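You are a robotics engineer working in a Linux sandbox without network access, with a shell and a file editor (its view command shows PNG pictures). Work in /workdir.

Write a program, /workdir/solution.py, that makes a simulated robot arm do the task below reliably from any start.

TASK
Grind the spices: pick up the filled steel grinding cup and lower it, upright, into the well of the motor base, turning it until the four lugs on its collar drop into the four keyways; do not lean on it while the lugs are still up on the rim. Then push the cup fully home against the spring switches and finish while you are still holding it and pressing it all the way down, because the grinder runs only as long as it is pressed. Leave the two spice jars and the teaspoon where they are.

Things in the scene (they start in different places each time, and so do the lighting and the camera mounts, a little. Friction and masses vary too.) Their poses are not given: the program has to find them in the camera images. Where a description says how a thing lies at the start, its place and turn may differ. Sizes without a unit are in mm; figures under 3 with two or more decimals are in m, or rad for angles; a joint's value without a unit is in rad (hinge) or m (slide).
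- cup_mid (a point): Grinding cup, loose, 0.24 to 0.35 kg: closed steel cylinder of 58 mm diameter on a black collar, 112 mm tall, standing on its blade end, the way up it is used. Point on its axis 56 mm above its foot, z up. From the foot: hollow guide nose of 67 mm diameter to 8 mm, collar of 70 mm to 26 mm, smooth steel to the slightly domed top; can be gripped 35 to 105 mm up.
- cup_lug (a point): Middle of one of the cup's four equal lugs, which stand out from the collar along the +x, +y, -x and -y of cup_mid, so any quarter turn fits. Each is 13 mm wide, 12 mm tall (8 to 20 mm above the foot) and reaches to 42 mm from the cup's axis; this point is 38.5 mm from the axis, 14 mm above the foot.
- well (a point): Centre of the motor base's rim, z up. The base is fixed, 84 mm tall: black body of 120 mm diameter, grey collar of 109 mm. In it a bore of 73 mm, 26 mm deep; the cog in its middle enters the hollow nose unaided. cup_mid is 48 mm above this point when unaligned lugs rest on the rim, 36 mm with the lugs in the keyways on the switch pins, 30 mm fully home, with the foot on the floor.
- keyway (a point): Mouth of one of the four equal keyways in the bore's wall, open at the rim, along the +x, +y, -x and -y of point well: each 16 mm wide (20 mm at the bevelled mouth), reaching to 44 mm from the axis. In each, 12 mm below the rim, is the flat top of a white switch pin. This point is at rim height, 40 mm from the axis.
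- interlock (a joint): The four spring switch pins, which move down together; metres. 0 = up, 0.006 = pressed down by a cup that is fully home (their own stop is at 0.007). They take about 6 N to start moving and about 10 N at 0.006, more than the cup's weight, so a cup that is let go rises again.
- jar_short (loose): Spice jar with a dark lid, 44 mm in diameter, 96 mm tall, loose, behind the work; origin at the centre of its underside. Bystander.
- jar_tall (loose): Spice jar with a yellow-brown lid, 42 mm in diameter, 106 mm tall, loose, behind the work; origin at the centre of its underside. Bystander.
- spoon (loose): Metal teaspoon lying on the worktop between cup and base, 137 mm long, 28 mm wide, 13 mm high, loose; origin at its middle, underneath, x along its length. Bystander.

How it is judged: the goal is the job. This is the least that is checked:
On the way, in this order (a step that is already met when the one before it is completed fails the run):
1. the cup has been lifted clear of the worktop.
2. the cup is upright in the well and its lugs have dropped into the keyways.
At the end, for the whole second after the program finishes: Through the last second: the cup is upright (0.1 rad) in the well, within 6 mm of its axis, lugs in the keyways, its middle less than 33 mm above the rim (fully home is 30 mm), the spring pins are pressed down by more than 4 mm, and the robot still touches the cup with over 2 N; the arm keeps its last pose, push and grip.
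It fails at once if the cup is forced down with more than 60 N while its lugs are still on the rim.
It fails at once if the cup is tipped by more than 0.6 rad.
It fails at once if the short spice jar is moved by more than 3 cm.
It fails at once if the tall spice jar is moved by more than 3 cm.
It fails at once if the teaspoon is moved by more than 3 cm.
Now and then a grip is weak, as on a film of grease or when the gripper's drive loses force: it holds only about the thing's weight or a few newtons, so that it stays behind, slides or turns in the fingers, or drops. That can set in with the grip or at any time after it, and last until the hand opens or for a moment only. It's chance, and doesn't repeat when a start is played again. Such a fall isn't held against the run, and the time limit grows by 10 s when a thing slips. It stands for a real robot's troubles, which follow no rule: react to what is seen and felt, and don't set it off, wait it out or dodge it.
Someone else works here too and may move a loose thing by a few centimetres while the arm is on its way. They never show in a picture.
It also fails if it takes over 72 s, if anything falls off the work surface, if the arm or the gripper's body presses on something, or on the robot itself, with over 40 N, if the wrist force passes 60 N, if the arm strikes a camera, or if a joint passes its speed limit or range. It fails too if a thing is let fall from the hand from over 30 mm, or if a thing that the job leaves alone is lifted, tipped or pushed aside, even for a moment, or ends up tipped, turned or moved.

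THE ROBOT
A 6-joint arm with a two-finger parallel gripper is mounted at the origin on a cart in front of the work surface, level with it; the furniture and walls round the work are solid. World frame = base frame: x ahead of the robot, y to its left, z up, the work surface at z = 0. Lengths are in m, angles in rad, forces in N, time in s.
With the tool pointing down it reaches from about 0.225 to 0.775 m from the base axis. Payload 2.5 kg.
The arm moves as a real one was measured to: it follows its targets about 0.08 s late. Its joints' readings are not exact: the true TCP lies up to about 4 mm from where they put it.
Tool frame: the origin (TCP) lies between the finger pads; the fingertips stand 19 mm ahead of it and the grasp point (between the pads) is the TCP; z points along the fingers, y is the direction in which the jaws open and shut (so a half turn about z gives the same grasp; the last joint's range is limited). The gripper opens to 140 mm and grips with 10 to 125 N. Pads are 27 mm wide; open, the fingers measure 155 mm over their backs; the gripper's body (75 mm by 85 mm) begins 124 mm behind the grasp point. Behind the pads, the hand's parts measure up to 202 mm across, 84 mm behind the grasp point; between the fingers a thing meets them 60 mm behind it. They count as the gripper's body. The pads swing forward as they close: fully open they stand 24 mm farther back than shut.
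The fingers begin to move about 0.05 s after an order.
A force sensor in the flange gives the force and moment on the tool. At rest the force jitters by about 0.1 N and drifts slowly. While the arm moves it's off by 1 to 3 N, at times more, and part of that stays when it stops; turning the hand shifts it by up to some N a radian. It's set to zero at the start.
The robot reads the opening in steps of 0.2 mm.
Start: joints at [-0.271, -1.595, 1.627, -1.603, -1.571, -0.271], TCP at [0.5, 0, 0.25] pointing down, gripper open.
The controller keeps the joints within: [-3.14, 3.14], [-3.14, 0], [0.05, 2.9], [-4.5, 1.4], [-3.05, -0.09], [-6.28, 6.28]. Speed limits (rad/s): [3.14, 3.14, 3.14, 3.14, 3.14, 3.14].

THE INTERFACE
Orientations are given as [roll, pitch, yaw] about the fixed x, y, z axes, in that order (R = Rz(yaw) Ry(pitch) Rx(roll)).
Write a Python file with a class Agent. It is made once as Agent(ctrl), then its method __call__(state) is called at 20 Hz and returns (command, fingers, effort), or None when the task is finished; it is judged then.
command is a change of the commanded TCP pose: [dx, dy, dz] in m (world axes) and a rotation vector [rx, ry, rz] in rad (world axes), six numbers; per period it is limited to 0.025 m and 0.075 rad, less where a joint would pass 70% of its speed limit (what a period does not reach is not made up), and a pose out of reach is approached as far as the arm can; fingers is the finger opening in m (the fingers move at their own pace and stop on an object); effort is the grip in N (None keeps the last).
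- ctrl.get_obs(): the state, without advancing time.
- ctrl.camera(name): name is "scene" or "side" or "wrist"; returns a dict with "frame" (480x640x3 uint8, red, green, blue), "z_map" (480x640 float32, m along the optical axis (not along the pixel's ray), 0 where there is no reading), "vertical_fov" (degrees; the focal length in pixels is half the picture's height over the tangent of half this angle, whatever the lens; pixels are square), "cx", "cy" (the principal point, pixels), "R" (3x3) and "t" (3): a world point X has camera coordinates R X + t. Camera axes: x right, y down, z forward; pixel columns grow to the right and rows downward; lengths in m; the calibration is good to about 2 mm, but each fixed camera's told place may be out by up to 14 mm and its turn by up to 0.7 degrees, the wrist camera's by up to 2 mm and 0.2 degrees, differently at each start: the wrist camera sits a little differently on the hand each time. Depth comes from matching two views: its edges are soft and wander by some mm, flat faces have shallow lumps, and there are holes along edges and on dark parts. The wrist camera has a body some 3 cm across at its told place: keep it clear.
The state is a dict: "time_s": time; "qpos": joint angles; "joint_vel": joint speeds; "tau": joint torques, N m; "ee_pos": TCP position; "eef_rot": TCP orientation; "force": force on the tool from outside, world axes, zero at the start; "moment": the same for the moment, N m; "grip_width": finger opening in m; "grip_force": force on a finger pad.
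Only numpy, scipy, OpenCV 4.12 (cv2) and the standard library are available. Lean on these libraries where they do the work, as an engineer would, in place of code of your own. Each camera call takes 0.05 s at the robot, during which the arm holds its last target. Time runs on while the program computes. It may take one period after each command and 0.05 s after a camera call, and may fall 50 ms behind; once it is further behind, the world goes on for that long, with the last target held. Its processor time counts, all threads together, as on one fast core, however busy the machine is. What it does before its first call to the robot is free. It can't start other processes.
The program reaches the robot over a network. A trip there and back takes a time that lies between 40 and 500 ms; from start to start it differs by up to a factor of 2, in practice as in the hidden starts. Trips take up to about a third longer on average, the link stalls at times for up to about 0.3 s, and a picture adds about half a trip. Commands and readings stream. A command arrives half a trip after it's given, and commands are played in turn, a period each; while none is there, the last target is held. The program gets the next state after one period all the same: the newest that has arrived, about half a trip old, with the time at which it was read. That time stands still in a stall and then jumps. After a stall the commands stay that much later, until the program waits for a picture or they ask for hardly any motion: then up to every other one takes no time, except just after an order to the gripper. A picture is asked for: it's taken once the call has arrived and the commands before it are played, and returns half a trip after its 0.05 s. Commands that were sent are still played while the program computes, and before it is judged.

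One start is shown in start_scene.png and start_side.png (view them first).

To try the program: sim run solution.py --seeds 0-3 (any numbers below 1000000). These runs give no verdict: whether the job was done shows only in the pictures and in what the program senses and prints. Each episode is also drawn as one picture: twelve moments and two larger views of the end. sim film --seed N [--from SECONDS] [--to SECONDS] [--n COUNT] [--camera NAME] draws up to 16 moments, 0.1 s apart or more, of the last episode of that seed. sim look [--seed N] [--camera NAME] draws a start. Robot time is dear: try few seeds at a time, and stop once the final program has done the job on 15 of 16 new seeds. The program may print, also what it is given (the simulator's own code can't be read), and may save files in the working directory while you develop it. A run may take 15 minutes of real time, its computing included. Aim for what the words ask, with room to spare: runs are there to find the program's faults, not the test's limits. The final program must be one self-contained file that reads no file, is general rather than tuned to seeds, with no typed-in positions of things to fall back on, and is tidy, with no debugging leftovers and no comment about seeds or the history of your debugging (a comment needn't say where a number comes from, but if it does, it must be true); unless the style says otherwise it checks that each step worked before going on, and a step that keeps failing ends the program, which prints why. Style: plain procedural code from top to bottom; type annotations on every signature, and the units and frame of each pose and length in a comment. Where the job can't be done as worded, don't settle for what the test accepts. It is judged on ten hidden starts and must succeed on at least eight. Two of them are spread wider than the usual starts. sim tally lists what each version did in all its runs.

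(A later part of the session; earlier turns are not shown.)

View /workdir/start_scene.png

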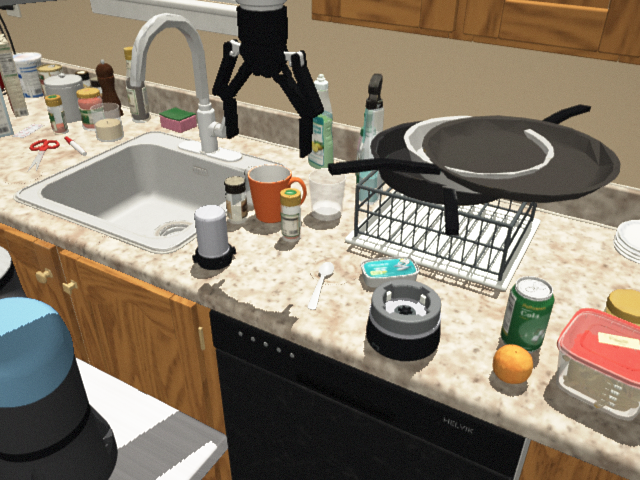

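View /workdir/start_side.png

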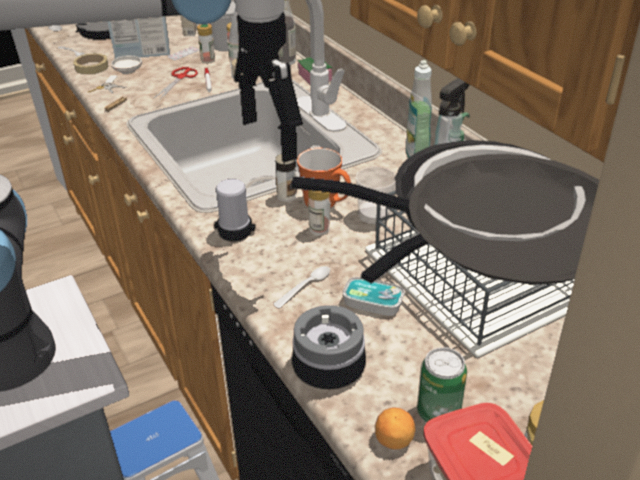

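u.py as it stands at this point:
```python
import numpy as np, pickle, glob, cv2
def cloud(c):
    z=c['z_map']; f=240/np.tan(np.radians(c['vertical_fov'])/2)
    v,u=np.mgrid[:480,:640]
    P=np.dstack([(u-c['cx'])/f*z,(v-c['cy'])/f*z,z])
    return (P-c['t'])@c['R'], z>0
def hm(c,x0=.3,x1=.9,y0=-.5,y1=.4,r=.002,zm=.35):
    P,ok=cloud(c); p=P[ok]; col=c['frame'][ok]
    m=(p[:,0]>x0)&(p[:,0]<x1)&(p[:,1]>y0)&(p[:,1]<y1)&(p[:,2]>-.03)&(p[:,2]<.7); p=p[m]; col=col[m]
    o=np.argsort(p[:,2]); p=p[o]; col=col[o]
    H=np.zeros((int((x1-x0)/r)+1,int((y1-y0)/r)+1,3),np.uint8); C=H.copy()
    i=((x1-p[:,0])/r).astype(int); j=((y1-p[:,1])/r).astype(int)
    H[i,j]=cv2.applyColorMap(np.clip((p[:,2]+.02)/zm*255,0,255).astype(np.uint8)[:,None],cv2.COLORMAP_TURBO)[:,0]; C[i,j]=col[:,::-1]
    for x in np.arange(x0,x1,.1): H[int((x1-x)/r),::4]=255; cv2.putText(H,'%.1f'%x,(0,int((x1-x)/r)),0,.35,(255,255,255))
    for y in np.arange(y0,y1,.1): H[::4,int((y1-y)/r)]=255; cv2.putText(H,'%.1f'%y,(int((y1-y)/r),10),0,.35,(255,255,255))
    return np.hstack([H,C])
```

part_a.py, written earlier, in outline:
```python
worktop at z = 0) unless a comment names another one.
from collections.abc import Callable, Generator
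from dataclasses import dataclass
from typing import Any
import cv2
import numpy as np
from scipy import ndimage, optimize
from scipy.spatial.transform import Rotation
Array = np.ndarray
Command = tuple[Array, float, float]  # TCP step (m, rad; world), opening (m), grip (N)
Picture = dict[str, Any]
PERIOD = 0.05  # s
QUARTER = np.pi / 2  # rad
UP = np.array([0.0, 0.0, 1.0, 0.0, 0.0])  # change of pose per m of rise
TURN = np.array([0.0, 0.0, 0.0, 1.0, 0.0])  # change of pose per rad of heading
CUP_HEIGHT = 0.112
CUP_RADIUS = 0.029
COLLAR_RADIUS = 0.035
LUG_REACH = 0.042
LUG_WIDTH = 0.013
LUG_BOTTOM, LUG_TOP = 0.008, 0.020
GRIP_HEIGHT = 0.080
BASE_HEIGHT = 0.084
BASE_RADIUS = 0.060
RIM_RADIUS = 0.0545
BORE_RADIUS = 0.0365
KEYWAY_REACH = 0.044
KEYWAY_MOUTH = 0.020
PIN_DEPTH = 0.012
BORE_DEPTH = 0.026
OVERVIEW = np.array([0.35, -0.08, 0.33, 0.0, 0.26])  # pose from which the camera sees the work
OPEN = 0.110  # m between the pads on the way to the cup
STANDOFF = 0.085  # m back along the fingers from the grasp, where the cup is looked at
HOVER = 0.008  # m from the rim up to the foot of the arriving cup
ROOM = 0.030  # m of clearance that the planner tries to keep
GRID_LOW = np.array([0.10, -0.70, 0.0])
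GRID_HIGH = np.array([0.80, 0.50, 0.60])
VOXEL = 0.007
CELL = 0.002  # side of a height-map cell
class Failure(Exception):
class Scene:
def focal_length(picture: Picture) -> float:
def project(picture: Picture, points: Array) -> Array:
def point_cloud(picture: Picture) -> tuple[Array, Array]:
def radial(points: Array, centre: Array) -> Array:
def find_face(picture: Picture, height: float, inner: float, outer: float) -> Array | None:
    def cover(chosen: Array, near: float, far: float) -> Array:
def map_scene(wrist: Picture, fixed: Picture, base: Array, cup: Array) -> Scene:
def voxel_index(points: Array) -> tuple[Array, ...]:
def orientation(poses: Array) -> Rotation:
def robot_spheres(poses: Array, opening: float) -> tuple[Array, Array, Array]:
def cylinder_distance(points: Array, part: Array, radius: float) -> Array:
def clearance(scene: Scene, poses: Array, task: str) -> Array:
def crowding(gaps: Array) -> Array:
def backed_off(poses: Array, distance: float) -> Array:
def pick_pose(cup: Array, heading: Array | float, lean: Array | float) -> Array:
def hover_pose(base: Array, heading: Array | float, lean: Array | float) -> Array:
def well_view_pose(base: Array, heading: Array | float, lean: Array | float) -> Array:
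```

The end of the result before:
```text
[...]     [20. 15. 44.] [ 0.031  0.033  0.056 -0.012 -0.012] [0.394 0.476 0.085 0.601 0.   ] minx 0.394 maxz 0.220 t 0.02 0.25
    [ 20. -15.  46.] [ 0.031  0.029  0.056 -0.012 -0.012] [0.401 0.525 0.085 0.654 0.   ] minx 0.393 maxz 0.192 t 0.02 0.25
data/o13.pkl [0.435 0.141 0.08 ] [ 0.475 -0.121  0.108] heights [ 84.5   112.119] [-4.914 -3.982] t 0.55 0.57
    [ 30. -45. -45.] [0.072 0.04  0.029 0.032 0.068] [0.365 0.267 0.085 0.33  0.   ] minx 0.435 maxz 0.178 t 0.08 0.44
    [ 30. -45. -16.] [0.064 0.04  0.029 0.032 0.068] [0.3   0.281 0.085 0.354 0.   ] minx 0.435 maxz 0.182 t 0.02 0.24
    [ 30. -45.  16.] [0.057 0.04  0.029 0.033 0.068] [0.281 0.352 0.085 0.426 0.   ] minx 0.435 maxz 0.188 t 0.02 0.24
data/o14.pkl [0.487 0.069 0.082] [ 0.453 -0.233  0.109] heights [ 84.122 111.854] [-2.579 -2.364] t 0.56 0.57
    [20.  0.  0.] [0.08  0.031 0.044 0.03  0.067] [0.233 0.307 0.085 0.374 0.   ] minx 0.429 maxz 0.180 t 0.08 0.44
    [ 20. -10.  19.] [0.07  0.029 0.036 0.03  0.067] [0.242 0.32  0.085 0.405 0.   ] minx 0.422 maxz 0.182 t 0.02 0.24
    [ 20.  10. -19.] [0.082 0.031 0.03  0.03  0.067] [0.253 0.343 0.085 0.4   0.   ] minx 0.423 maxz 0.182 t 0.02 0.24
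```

```bash
cd /workdir; ls; cat > probe2_tail.py <<'E'

import pickle
class Agent:
    def __init__(s, ctrl): s.c=ctrl; s.g=s.run(); s.p=np.array([.5,0,.25,0,0]); s.w=OPEN; s.e=60; s.log=[]
    def __call__(s, st):
        s.st=st; s.log.append((st,s.p.copy()))
        return next(s.g,None)
    def move(s,route,v=.25):
        route=np.vstack([s.p,route]); L=np.r_[0,np.cumsum(path_length(np.diff(route,axis=0)))]
        n=int(L[-1]/v/.05)+6
        for i in range(1,n+1):
            u=(.5-.5*np.cos(np.pi*i/n))*L[-1]; p=np.array([np.interp(u,L,c) for c in route.T])
            yield np.r_[p[:3]-s.p[:3],(orientation(p)*orientation(s.p).inv()).as_rotvec()],s.w,s.e
            s.p=p
        yield from s.wait(4)
    def wait(s,n):
        for i in range(n): yield np.zeros(6),s.w,s.e
    def run(s):
        d={}
        def snap(k):
            d[k]=s.c.camera('wrist'); o=s.c.get_obs(); d[k]['st']=o; d[k]['pose']=s.p.copy(); print(k,o['time_s'],((o['ee_pos']-s.p[:3])*1000).round(2),o['force'].round(2),o['grip_width'],o['grip_force'],o['qpos'].round(2))
        yield from s.move(OVERVIEW)
        snap('over'); d['scene']=s.c.camera('scene')
        b=find_face(d['over'],BASE_HEIGHT,BORE_RADIUS,RIM_RADIUS); c=find_face(d['over'],CUP_HEIGHT,0,CUP_RADIUS)
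        sc=map_scene(d['over'],d['scene'],np.r_[b,0],np.r_[c,0])
        l,h,h2=choose_grasp(sc); print(np.degrees([l,h,h2]))
        pk=pick_pose(sc.cup,h,l); vw=well_view_pose(sc.base,h2,l); so=backed_off(pk,STANDOFF)
        yield from s.move(plan_route(sc,s.p,vw,'travel')); snap('well')
        yield from s.move(plan_route(sc,s.p,so,'travel')); snap('cup')
        c=find_face(d['cup'],CUP_HEIGHT,0,CUP_RADIUS); print(c-sc.cup[:3]); pk=pick_pose(c,h,l)
        yield from s.move(backed_off(pk,STANDOFF))
        yield from s.move(pk,.12); snap('at')
        s.w=0.04; yield from s.wait(20); snap('closed')
        yield from s.move(pk+.012*UP,.05); snap('lift')
        yield from s.move(pk+.002*UP,.05); f0=s.st['force'][2]
        while s.st['force'][2]-f0<15 and s.p[2]>pk[2]-.006:
            s.p[2]-=.0001; yield np.array([0,0,-.0001,0,0,0]),s.w,s.e
        yield from s.wait(12); snap('press')
        d['log']=s.log
        pickle.dump(d,open('data/p2.pkl','wb'))
E
cat part_a.py probe2_tail.py > probe2.py; for s in 0 2 3 6 7; do sim run probe2.py --seeds $s ; mv data/p2.pkl data/c$(printf %02d $s).pkl; done; python3 -c "
from u import *
ims=[]
for k,f in enumerate(sorted(glob.glob('data/c*'))):
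    d=pickle.load(open(f,'rb'))
    ims.append(np.hstack([d[n]['frame'][130:450,100:480,::-1] for n in ('well','cup','at','closed','lift')]))
cv2.imwrite('pics/m.png',np.vstack(ims))
"
```

View /workdir/pics/m.png

```text
a1.py
a2.py
data
part_a.py
pics
probe0.py
probe1.py
start_scene.png
start_side.png
u.py
seed 0: ran (15.91 s, 0.65 s of it while the program computed)
  peaks (forces smoothed over 0.04 s; joint_speed as a share of its limit): {'wrist_N': 25.89, 'joint_speed': 0.28}
  printed:
    over 1.575 [ 0.01 -0.01  0.2 ] [0.21 0.31 0.54] 0.10994000000000001 0.0 [-0.79 -2.15  1.87 -1.48 -1.39 -0.78]
    [20.  0.  0.]
    well 4.4 [0.01 0.   0.19] [-0.09  0.62  0.45] 0.10994000000000001 0.0 [-1.08 -1.79  2.04 -2.   -1.26 -1.05]
    cup 6.7083 [0.   0.02 0.19] [-0.31  0.08  0.43] 0.10994000000000001 0.0 [-0.27 -1.97  2.29 -2.23 -1.48 -0.25]
    [0.002      0.         0.00034239]
    at 8.9 [0.01 0.01 0.19] [-0.32  0.21  0.28] 0.10994000000000001 0.0 [-0.24 -1.75  2.38 -2.54 -1.49 -0.23]
    closed 10.2583 [0.19 0.03 0.48] [-2.42  0.98  4.89] 0.05612 59.35001611761663 [-0.24 -1.75  2.38 -2.54 -1.49 -0.23]
    lift 11.4083 [-0.22  0.04 -0.08] [-0.31 -0.23 -2.79] 0.05612 60.13565085920163 [-0.24 -1.77  2.36 -2.5  -1.49 -0.23]
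    press 14.5 [0.57 0.1  1.27] [-13.14   3.45  22.63] 0.05612 62.17056866858911 [-0.24 -1.75  2.38 -2.54 -1.49 -0.23]
seed 0 drawn, picture: /workdir/pics/film_31_0.png
1 run
seed 2: ran (16.33 s, 0.62 s of it while the program computed)
  peaks (forces smoothed over 0.04 s; joint_speed as a share of its limit): {'wrist_N': 32.11, 'joint_speed': 0.3}; upsets: ['grinder_cup was moved 19 mm at 5.9 s']
  printed:
    over 1.625 [ 0.   -0.03  0.2 ] [ 0.12 -0.54 -0.19] 0.10994000000000001 0.0 [-0.79 -2.15  1.87 -1.48 -1.39 -0.78]
    [20.  0.  0.]
    well 4.3583 [0.01 0.   0.19] [ 0.15 -0.47  1.02] 0.10994000000000001 0.0 [-1.12 -1.82  2.07 -1.98 -1.26 -1.09]
    cup 6.725 [0.01 0.03 0.18] [-1.18 -0.39  0.3 ] 0.10994000000000001 0.0 [-0.28 -1.72  2.13 -2.32 -1.48 -0.26]
    [ 0.018      -0.008       0.00232271]
    at 9.05 [0.01 0.01 0.19] [-0.1  -0.78  0.5 ] 0.10994000000000001 0.0 [-0.27 -1.49  2.14 -2.56 -1.48 -0.25]
    closed 10.5083 [0.18 0.08 0.43] [-0.69  0.35  2.66] 0.056350000000000004 52.99146327499329 [-0.27 -1.49  2.14 -2.56 -1.48 -0.25]
    lift 11.6167 [-0.27  0.05 -0.18] [-0.39 -0.3  -2.21] 0.05612 52.99967921397183 [-0.27 -1.51  2.13 -2.53 -1.48 -0.25]
    press 14.925 [0.75 0.02 1.93] [-17.08   1.73  27.47] 0.05543 60.947996489703655 [-0.27 -1.49  2.14 -2.57 -1.48 -0.25]
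seed 2 drawn, picture: /workdir/pics/film_32_2.png
1 run
seed 3: stopped at 3.48 s: the arm or the gripper's body pressed on something with over 40 N (arm forearm on fridge_c0) (3.48 s, 0.5 s of it while the program computed)
  peaks (forces smoothed over 0.04 s; joint_speed as a share of its limit): {'wrist_N': 2.57, 'joint_speed': 0.48}
  printed:
    over 1.5417 [ 0.   -0.01  0.2 ] [ 0.08 -0.44 -0.54] 0.10994000000000001 0.0 [-0.79 -2.15  1.87 -1.48 -1.39 -0.78]
    [ 40. -20. -20.]
seed 3 drawn, picture: /workdir/pics/film_33_3.png
1 run
seed 6: ran (16.53 s, 0.66 s of it while the program computed)
  peaks (forces smoothed over 0.04 s; joint_speed as a share of its limit): {'wrist_N': 23.33, 'joint_speed': 0.25}
  printed:
    over 1.5917 [ 0.01 -0.03  0.19] [-0.01  0.3   1.  ] 0.10994000000000001 0.0 [-0.79 -2.15  1.87 -1.48 -1.39 -0.78]
    [20. 85. -5.]
    well 4.1833 [0.   0.   0.19] [0.57 0.39 0.38] 0.10994000000000001 0.0 [-1.07 -1.82  2.08 -2.03 -1.28 -0.95]
    cup 7.5583 [0.01 0.01 0.19] [-6.62 -1.82  0.99] 0.10994000000000001 0.0 [-0.43 -1.32  1.58 -1.71 -1.24 -1.94]
    [0.002      0.         0.00234824]
    at 9.65 [0.01 0.   0.19] [-6.19 -2.4   0.76] 0.10994000000000001 0.0 [-0.38 -1.26  1.72 -1.92 -1.24 -1.89]
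    closed 10.975 [ 0.16 -0.08  0.52] [-6.9  -3.53  5.86] 0.05612 59.71417293387276 [-0.38 -1.26  1.72 -1.92 -1.24 -1.89]
    lift 11.9667 [-0.15  0.   -0.03] [-6.66 -1.81 -1.58] 0.05612 60.1369629450528 [-0.38 -1.27  1.7  -1.89 -1.24 -1.89]
    press 15.1583 [-0.   -0.    1.32] [-15.23  -3.99  22.08] 0.05612 61.84765636944576 [-0.38 -1.26  1.72 -1.92 -1.24 -1.89]
seed 6 drawn, picture: /workdir/pics/film_34_6.png
1 run
seed 7: ran (16.39 s, 0.68 s of it while the program computed)
  peaks (forces smoothed over 0.04 s; joint_speed as a share of its limit): {'wrist_N': 26.58, 'joint_speed': 0.38}
  printed:
    over 1.6917 [0.01 0.   0.2 ] [-0.84  0.46  1.01] 0.10994000000000001 0.0 [-0.79 -2.15  1.87 -1.48 -1.39 -0.78]
    [30.  0.  0.]
    well 4.5167 [0.   0.02 0.18] [-1.59 -0.3   1.5 ] 0.10994000000000001 0.0 [-0.25 -1.88  2.29 -2.48 -1.45 -0.21]
    cup 7.0417 [0.   0.   0.19] [-1.3   0.12  0.96] 0.10994000000000001 0.0 [-1.22 -1.7   2.16 -2.22 -1.08 -1.18]
    [ 0.002       0.002      -0.00036406]
    at 9.225 [0.01 0.01 0.18] [-1.57  0.6   1.11] 0.10994000000000001 0.0 [-1.12 -1.51  2.21 -2.52 -1.1  -1.06]
    closed 10.625 [ 0.12 -0.19  0.57] [-4.09  1.05  6.51] 0.05589 59.13080440135673 [-1.12 -1.51  2.21 -2.52 -1.1  -1.06]
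    lift 11.925 [-0.15  0.14 -0.1 ] [-0.36 -0.87 -1.92] 0.05589 60.058359283721074 [-1.12 -1.53  2.19 -2.48 -1.1  -1.06]
    press 14.9917 [ 0.4  -0.06  1.24] [-14.45   7.57  23.37] 0.05589 61.95993855188135 [-1.12 -1.51  2.21 -2.52 -1.1  -1.06]
seed 7 drawn, picture: /workdir/pics/film_35_7.png
1 run
mv: cannot stat 'data/p2.pkl': No such file or directory
```

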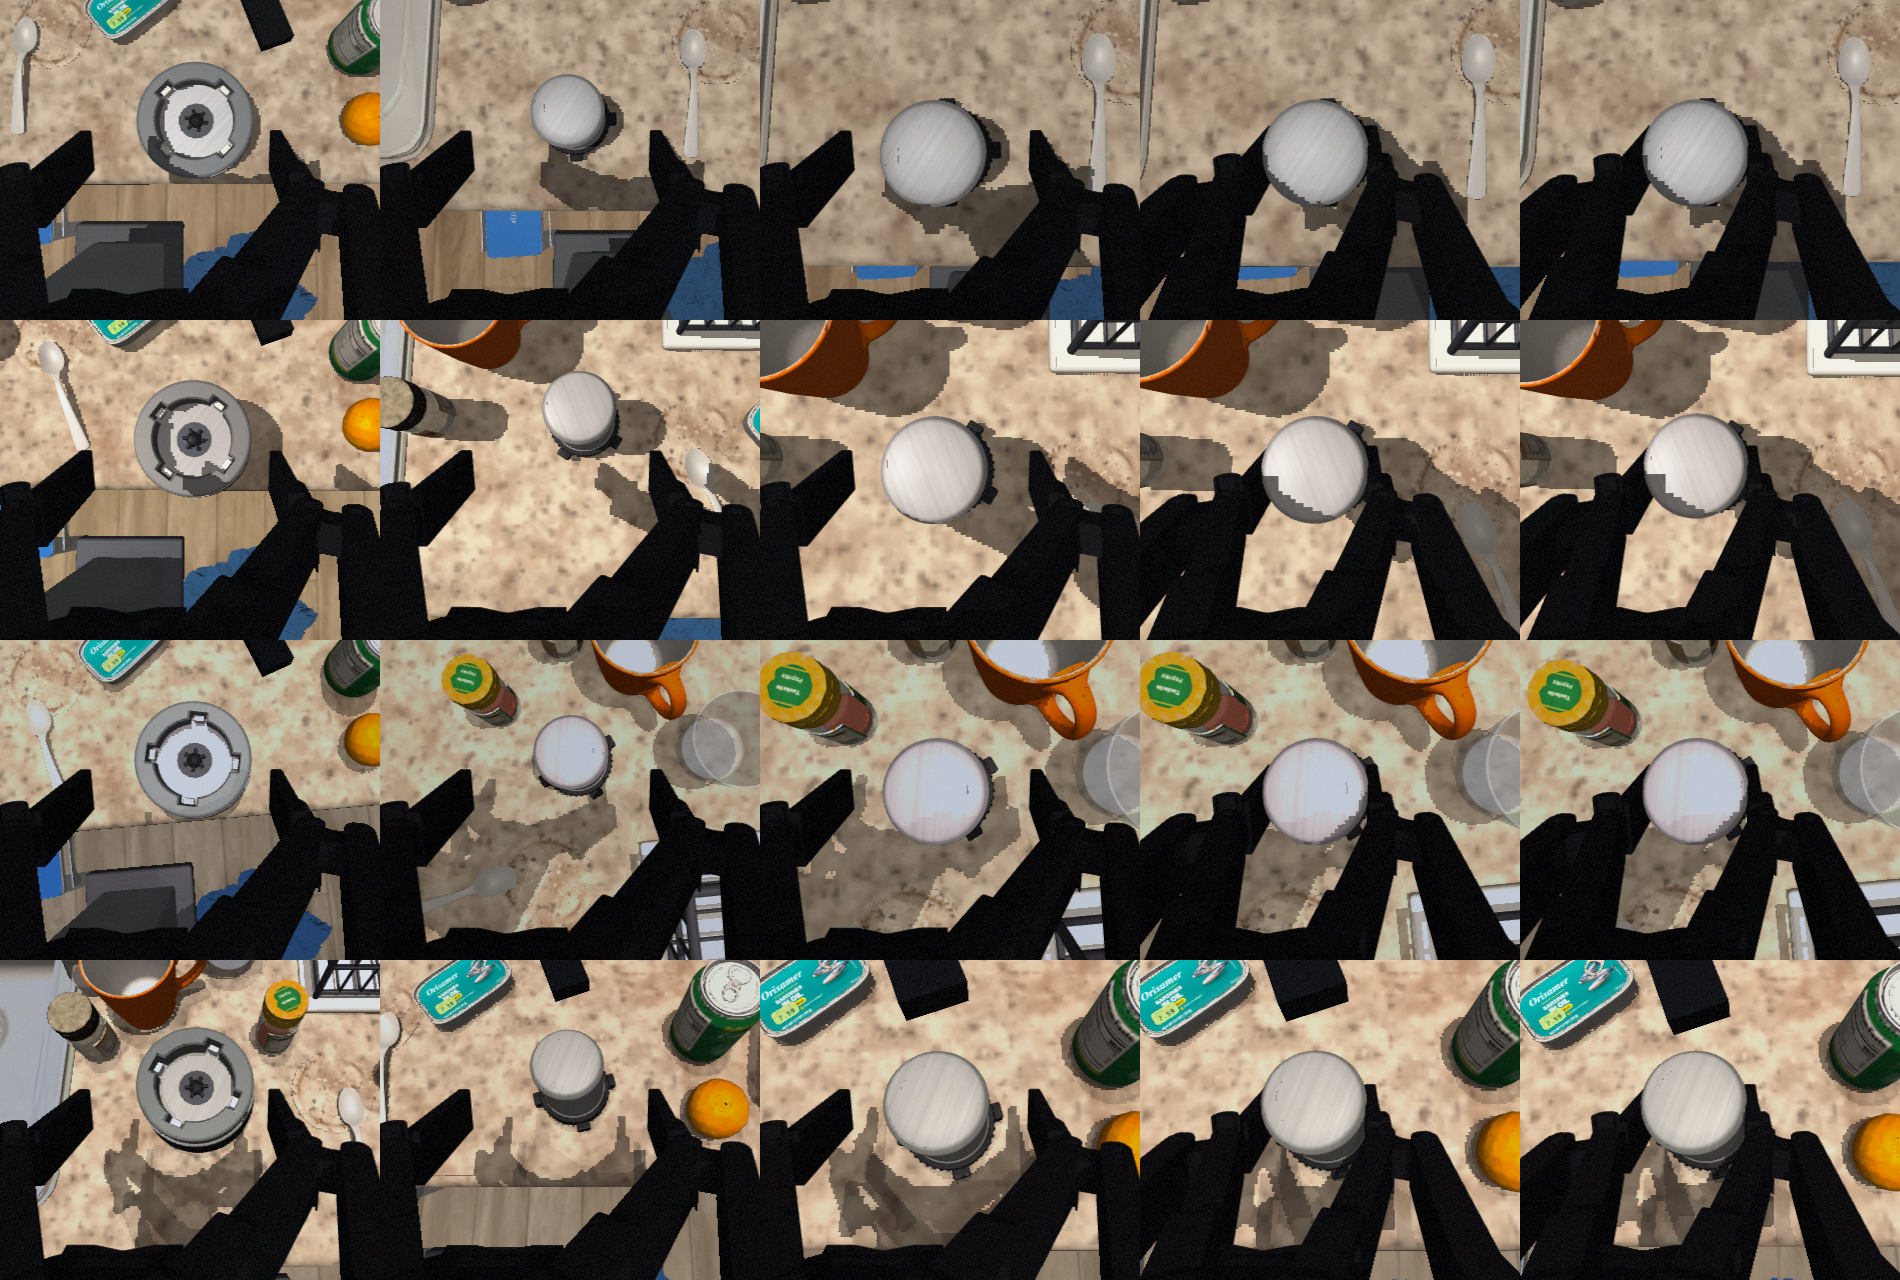

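```bash
cd /workdir; cat > a3.py <<'E'
from part_a import *
import pickle,glob,time,u
np.set_printoptions(precision=3,suppress=True,linewidth=200)
def elbow(poses):
    axes = orientation(poses).as_matrix()
    wrist = poses[:, :3] - 0.325 * axes[:, :, 2]
    outward = np.hypot(wrist[:, 0], wrist[:, 1])
    pan = np.arctan2(wrist[:, 1], wrist[:, 0]) - np.arcsin(0.134 / np.maximum(outward, 0.134))
    hinge = np.column_stack([-np.sin(pan), np.cos(pan), np.zeros_like(pan)])
    link = np.cross(axes[:, :, 2], hinge)
    bend = wrist - 0.1 * link / np.linalg.norm(link, axis=1, keepdims=True)
    f = bend - 0.134 * hinge-[0,0,.163]
    r=f[:,0]*np.cos(pan)+f[:,1]*np.sin(pan); s=np.linalg.norm(f,axis=1)
    q2=np.arctan2(f[:,2],r)+np.arccos((.425**2+s**2-.392**2)/(2*.425*s))
    return np.c_[.425*np.cos(q2)*np.cos(pan),.425*np.cos(q2)*np.sin(pan),.163+.425*np.sin(q2),pan,q2,s]
d=pickle.load(open('data/o03.pkl','rb'))
b=find_face(d['wrist'],BASE_HEIGHT,BORE_RADIUS,RIM_RADIUS); c=find_face(d['wrist'],CUP_HEIGHT,0,CUP_RADIUS)
sc=map_scene(d['wrist'],d['scene'],np.r_[b,0],np.r_[c,0]); l,h,h2=choose_grasp(sc)
r=plan_route(sc,OVERVIEW,well_view_pose(sc.base,h2,l),'travel'); print(np.c_[r,elbow(r)][::2])
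d=pickle.load(open('data/s03.pkl','rb'))
cv2.imwrite('pics/m.png',np.vstack([u.hm(d[n],-.8,1.2,-1.2,2.8,.005,1.) for n in('scene','side')]))
for f in sorted(glob.glob('data/c*'))[:2]:
    d=pickle.load(open(f,'rb'))
    for st,p in d['log'][-48::2]: print(round(st['time_s'],2),round(p[2]*1000,2),st['ee_pos']*1000,st['eef_rot'][1].round(4),st['force'],st['moment'])
E
python3 a3.py; sim film --seed 3 --from 2.4 --to 3.5 --n 6 --camera side
```

View /workdir/pics/film_33_3.png

View /workdir/pics/m.png

```text
[[ 0.35  -0.08   0.33   0.     0.26  -0.162  0.165  0.519 -0.794  2.148  0.485]
 [ 0.352 -0.069  0.32  -0.023  0.288 -0.175  0.171  0.511 -0.774  2.184  0.467]
 [ 0.354 -0.057  0.31  -0.045  0.317 -0.188  0.175  0.502 -0.749  2.219  0.449]
 [ 0.357 -0.046  0.3   -0.068  0.345 -0.201  0.177  0.493 -0.72   2.253  0.431]
 [ 0.359 -0.034  0.29  -0.09   0.373 -0.215  0.176  0.484 -0.684  2.284  0.413]
 [ 0.361 -0.023  0.28  -0.113  0.401 -0.23   0.172  0.476 -0.643  2.312  0.395]
 [ 0.363 -0.011  0.27  -0.135  0.43  -0.244  0.165  0.469 -0.594  2.336  0.377]
 [ 0.365  0.     0.26  -0.158  0.458 -0.258  0.154  0.464 -0.538  2.355  0.359]
 [ 0.367  0.012  0.25  -0.18   0.486 -0.27   0.138  0.46  -0.473  2.367  0.341]
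 [ 0.37   0.023  0.24  -0.203  0.514 -0.281  0.119  0.459 -0.401  2.37   0.324]
 [ 0.372  0.035  0.231 -0.225  0.543 -0.287  0.095  0.461 -0.32   2.364  0.308]
 [ 0.374  0.046  0.221 -0.248  0.571 -0.29   0.069  0.466 -0.234  2.348  0.292]
 [ 0.376  0.058  0.211 -0.27   0.599 -0.286  0.042  0.474 -0.144  2.32   0.278]
 [ 0.378  0.069  0.201 -0.293  0.627 -0.276  0.014  0.486 -0.052  2.28   0.266]
 [ 0.38   0.08   0.191 -0.315  0.656 -0.26  -0.011  0.499  0.041  2.229  0.255]
 [ 0.383  0.092  0.181 -0.338  0.684 -0.237 -0.031  0.515  0.131  2.167  0.246]]
11.73 82.54 [468.809  49.04   89.769] -0.3484 [ 0.044 -0.166 -2.482] [-0.015  0.936 -0.001]
11.85 80.34 [468.834  49.033  88.066] -0.3484 [-0.219 -0.331 -2.069] [-0.014  0.918 -0.006]
11.94 80.04 [468.825  49.036  85.366] -0.3484 [ 0.776  0.358 -2.201] [ 0.009  0.916 -0.   ]
12.05 80.04 [468.75   49.049  81.93 ] -0.3482 [-0.244  0.082 -2.942] [-0.005  0.963 -0.011]
12.13 79.84 [468.714  49.048  80.376] -0.3481 [ 0.046  0.103 -2.523] [0.013 0.946 0.008]
12.22 79.64 [468.725  49.05   79.942] -0.3481 [-0.123  0.36  -2.225] [-0.002  0.931  0.   ]
12.35 79.44 [468.77   49.044  79.938] -0.3482 [ 0.148  0.241 -2.139] [0.008 0.933 0.006]
12.46 79.24 [468.783  49.041  79.8  ] -0.3483 [-0.267  0.416 -2.227] [0.006 0.937 0.   ]
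12.53 79.04 [468.773  49.049  79.646] -0.3483 [ 0.187  0.603 -1.991] [ 0.013  0.935 -0.   ]
12.66 78.84 [468.781  49.045  79.401] -0.3483 [ 0.516  0.501 -1.699] [ 0.009  0.925 -0.006]
12.7 78.64 [468.776  49.042  79.312] -0.3483 [ 0.287  0.401 -2.15 ] [ 0.012  0.926 -0.001]
12.86 78.44 [468.775  49.043  78.998] -0.3483 [ 0.235  0.36  -2.19 ] [0.007 0.92  0.004]
12.93 78.24 [468.773  49.043  78.846] -0.3483 [ 0.121  0.436 -2.039] [0.003 0.923 0.007]
13.05 78.04 [468.819  49.045  78.667] -0.3484 [-0.221  0.408 -0.201] [0.051 0.957 0.02 ]
13.15 77.84 [468.917  49.048  78.614] -0.3488 [-1.375  0.846  2.647] [0.159 1.113 0.041]
13.24 77.64 [469.015  49.052  78.581] -0.3492 [-2.942  1.211  5.227] [0.222 1.283 0.061]
13.32 77.44 [469.086  49.063  78.552] -0.3495 [-3.918  1.124  7.339] [0.285 1.403 0.07 ]
13.4 77.24 [469.173  49.06   78.526] -0.3498 [-5.702  1.772  9.902] [0.369 1.588 0.106]
13.54 77.14 [469.3    49.076  78.483] -0.3503 [-8.206  2.367 13.952] [0.494 1.905 0.152]
13.62 77.14 [469.36   49.085  78.448] -0.3506 [-9.251  2.708 16.228] [0.559 2.073 0.175]
13.74 77.14 [469.484  49.093  78.416] -0.3511 [-11.414   2.893  20.321] [0.687 2.394 0.227]
13.85 77.14 [469.569  49.101  78.397] -0.3515 [-13.049   3.284  22.741] [0.759 2.64  0.241]
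13.95 77.14 [469.571  49.102  78.404] -0.3515 [-13.307   3.417  22.751] [0.75  2.647 0.24 ]
14.01 77.14 [469.565  49.108  78.392] -0.3515 [-13.258   3.366  22.71 ] [0.753 2.654 0.239]
12.12 77.83 [570.806  13.045  84.704] -0.3484 [-0.122 -0.263 -2.728] [-0.001  0.981 -0.007]
12.21 77.83 [570.757  13.052  81.684] -0.3482 [ 0.244 -0.777 -2.577] [-0.008  1.005  0.003]
12.29 77.73 [571.041  13.047  79.698] -0.3492 [-2.14   0.002  3.637] [0.159 0.916 0.075]
12.41 77.53 [571.006  13.044  78.222] -0.3491 [-2.443  0.17   3.413] [0.134 0.995 0.062]
12.53 77.33 [571.019  13.047  78.13 ] -0.3492 [-2.058 -0.182  3.365] [0.142 1.022 0.06 ]
12.62 77.13 [571.037  13.047  78.041] -0.3493 [-2.297 -0.068  3.507] [0.151 1.019 0.06 ]
12.72 76.93 [571.043  13.045  77.911] -0.3493 [-2.016 -0.272  3.569] [0.146 1.008 0.054]
12.77 76.73 [571.038  13.042  77.829] -0.3493 [-2.254 -0.008  3.537] [0.147 1.013 0.063]
12.91 76.53 [571.024  13.046  77.533] -0.3492 [-2.263 -0.096  3.181] [0.135 1.029 0.051]
13.02 76.33 [571.011  13.046  77.297] -0.3492 [-2.338 -0.403  2.954] [0.108 1.045 0.041]
13.09 76.13 [570.993  13.036  77.115] -0.3491 [-2.297 -0.093  2.724] [0.108 1.055 0.038]
13.2 75.93 [570.967  13.039  76.868] -0.349 [-2.287 -0.241  2.372] [0.085 1.066 0.039]
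13.31 75.73 [571.057  13.022  76.792] -0.3494 [-3.931 -0.075  5.517] [0.164 1.21  0.059]
13.42 75.53 [571.143  13.031  76.758] -0.3497 [-5.8   -0.115  8.449] [0.257 1.451 0.106]
13.48 75.33 [571.194  13.024  76.74 ] -0.35 [-6.837 -0.015 10.372] [0.309 1.588 0.112]
13.56 75.13 [571.245  13.021  76.713] -0.3502 [-7.98   0.243 12.192] [0.369 1.762 0.127]
13.67 74.93 [571.329  13.026  76.682] -0.3506 [-9.306  0.549 14.956] [0.447 1.998 0.17 ]
13.82 74.73 [571.45   13.03   76.637] -0.3511 [-11.785   0.553  18.859] [0.564 2.316 0.211]
13.93 74.63 [571.527  13.019  76.608] -0.3515 [-12.981   1.369  21.434] [0.65  2.536 0.251]
13.99 74.63 [571.585  13.021  76.603] -0.3518 [-14.305   1.471  23.249] [0.692 2.676 0.267]
14.06 74.63 [571.636  13.022  76.58 ] -0.352 [-15.392   1.186  24.99 ] [0.745 2.83  0.279]
14.22 74.63 [571.746  13.021  76.564] -0.3525 [-17.079   1.787  27.781] [0.841 3.091 0.311]
14.28 74.63 [571.749  13.02   76.565] -0.3525 [-17.103   1.61   27.634] [0.829 3.09  0.317]
14.42 74.63 [571.74   13.022  76.555] -0.3525 [-16.817   1.855  27.577] [0.831 3.085 0.314]
picture: /workdir/pics/part_0_3.png
```

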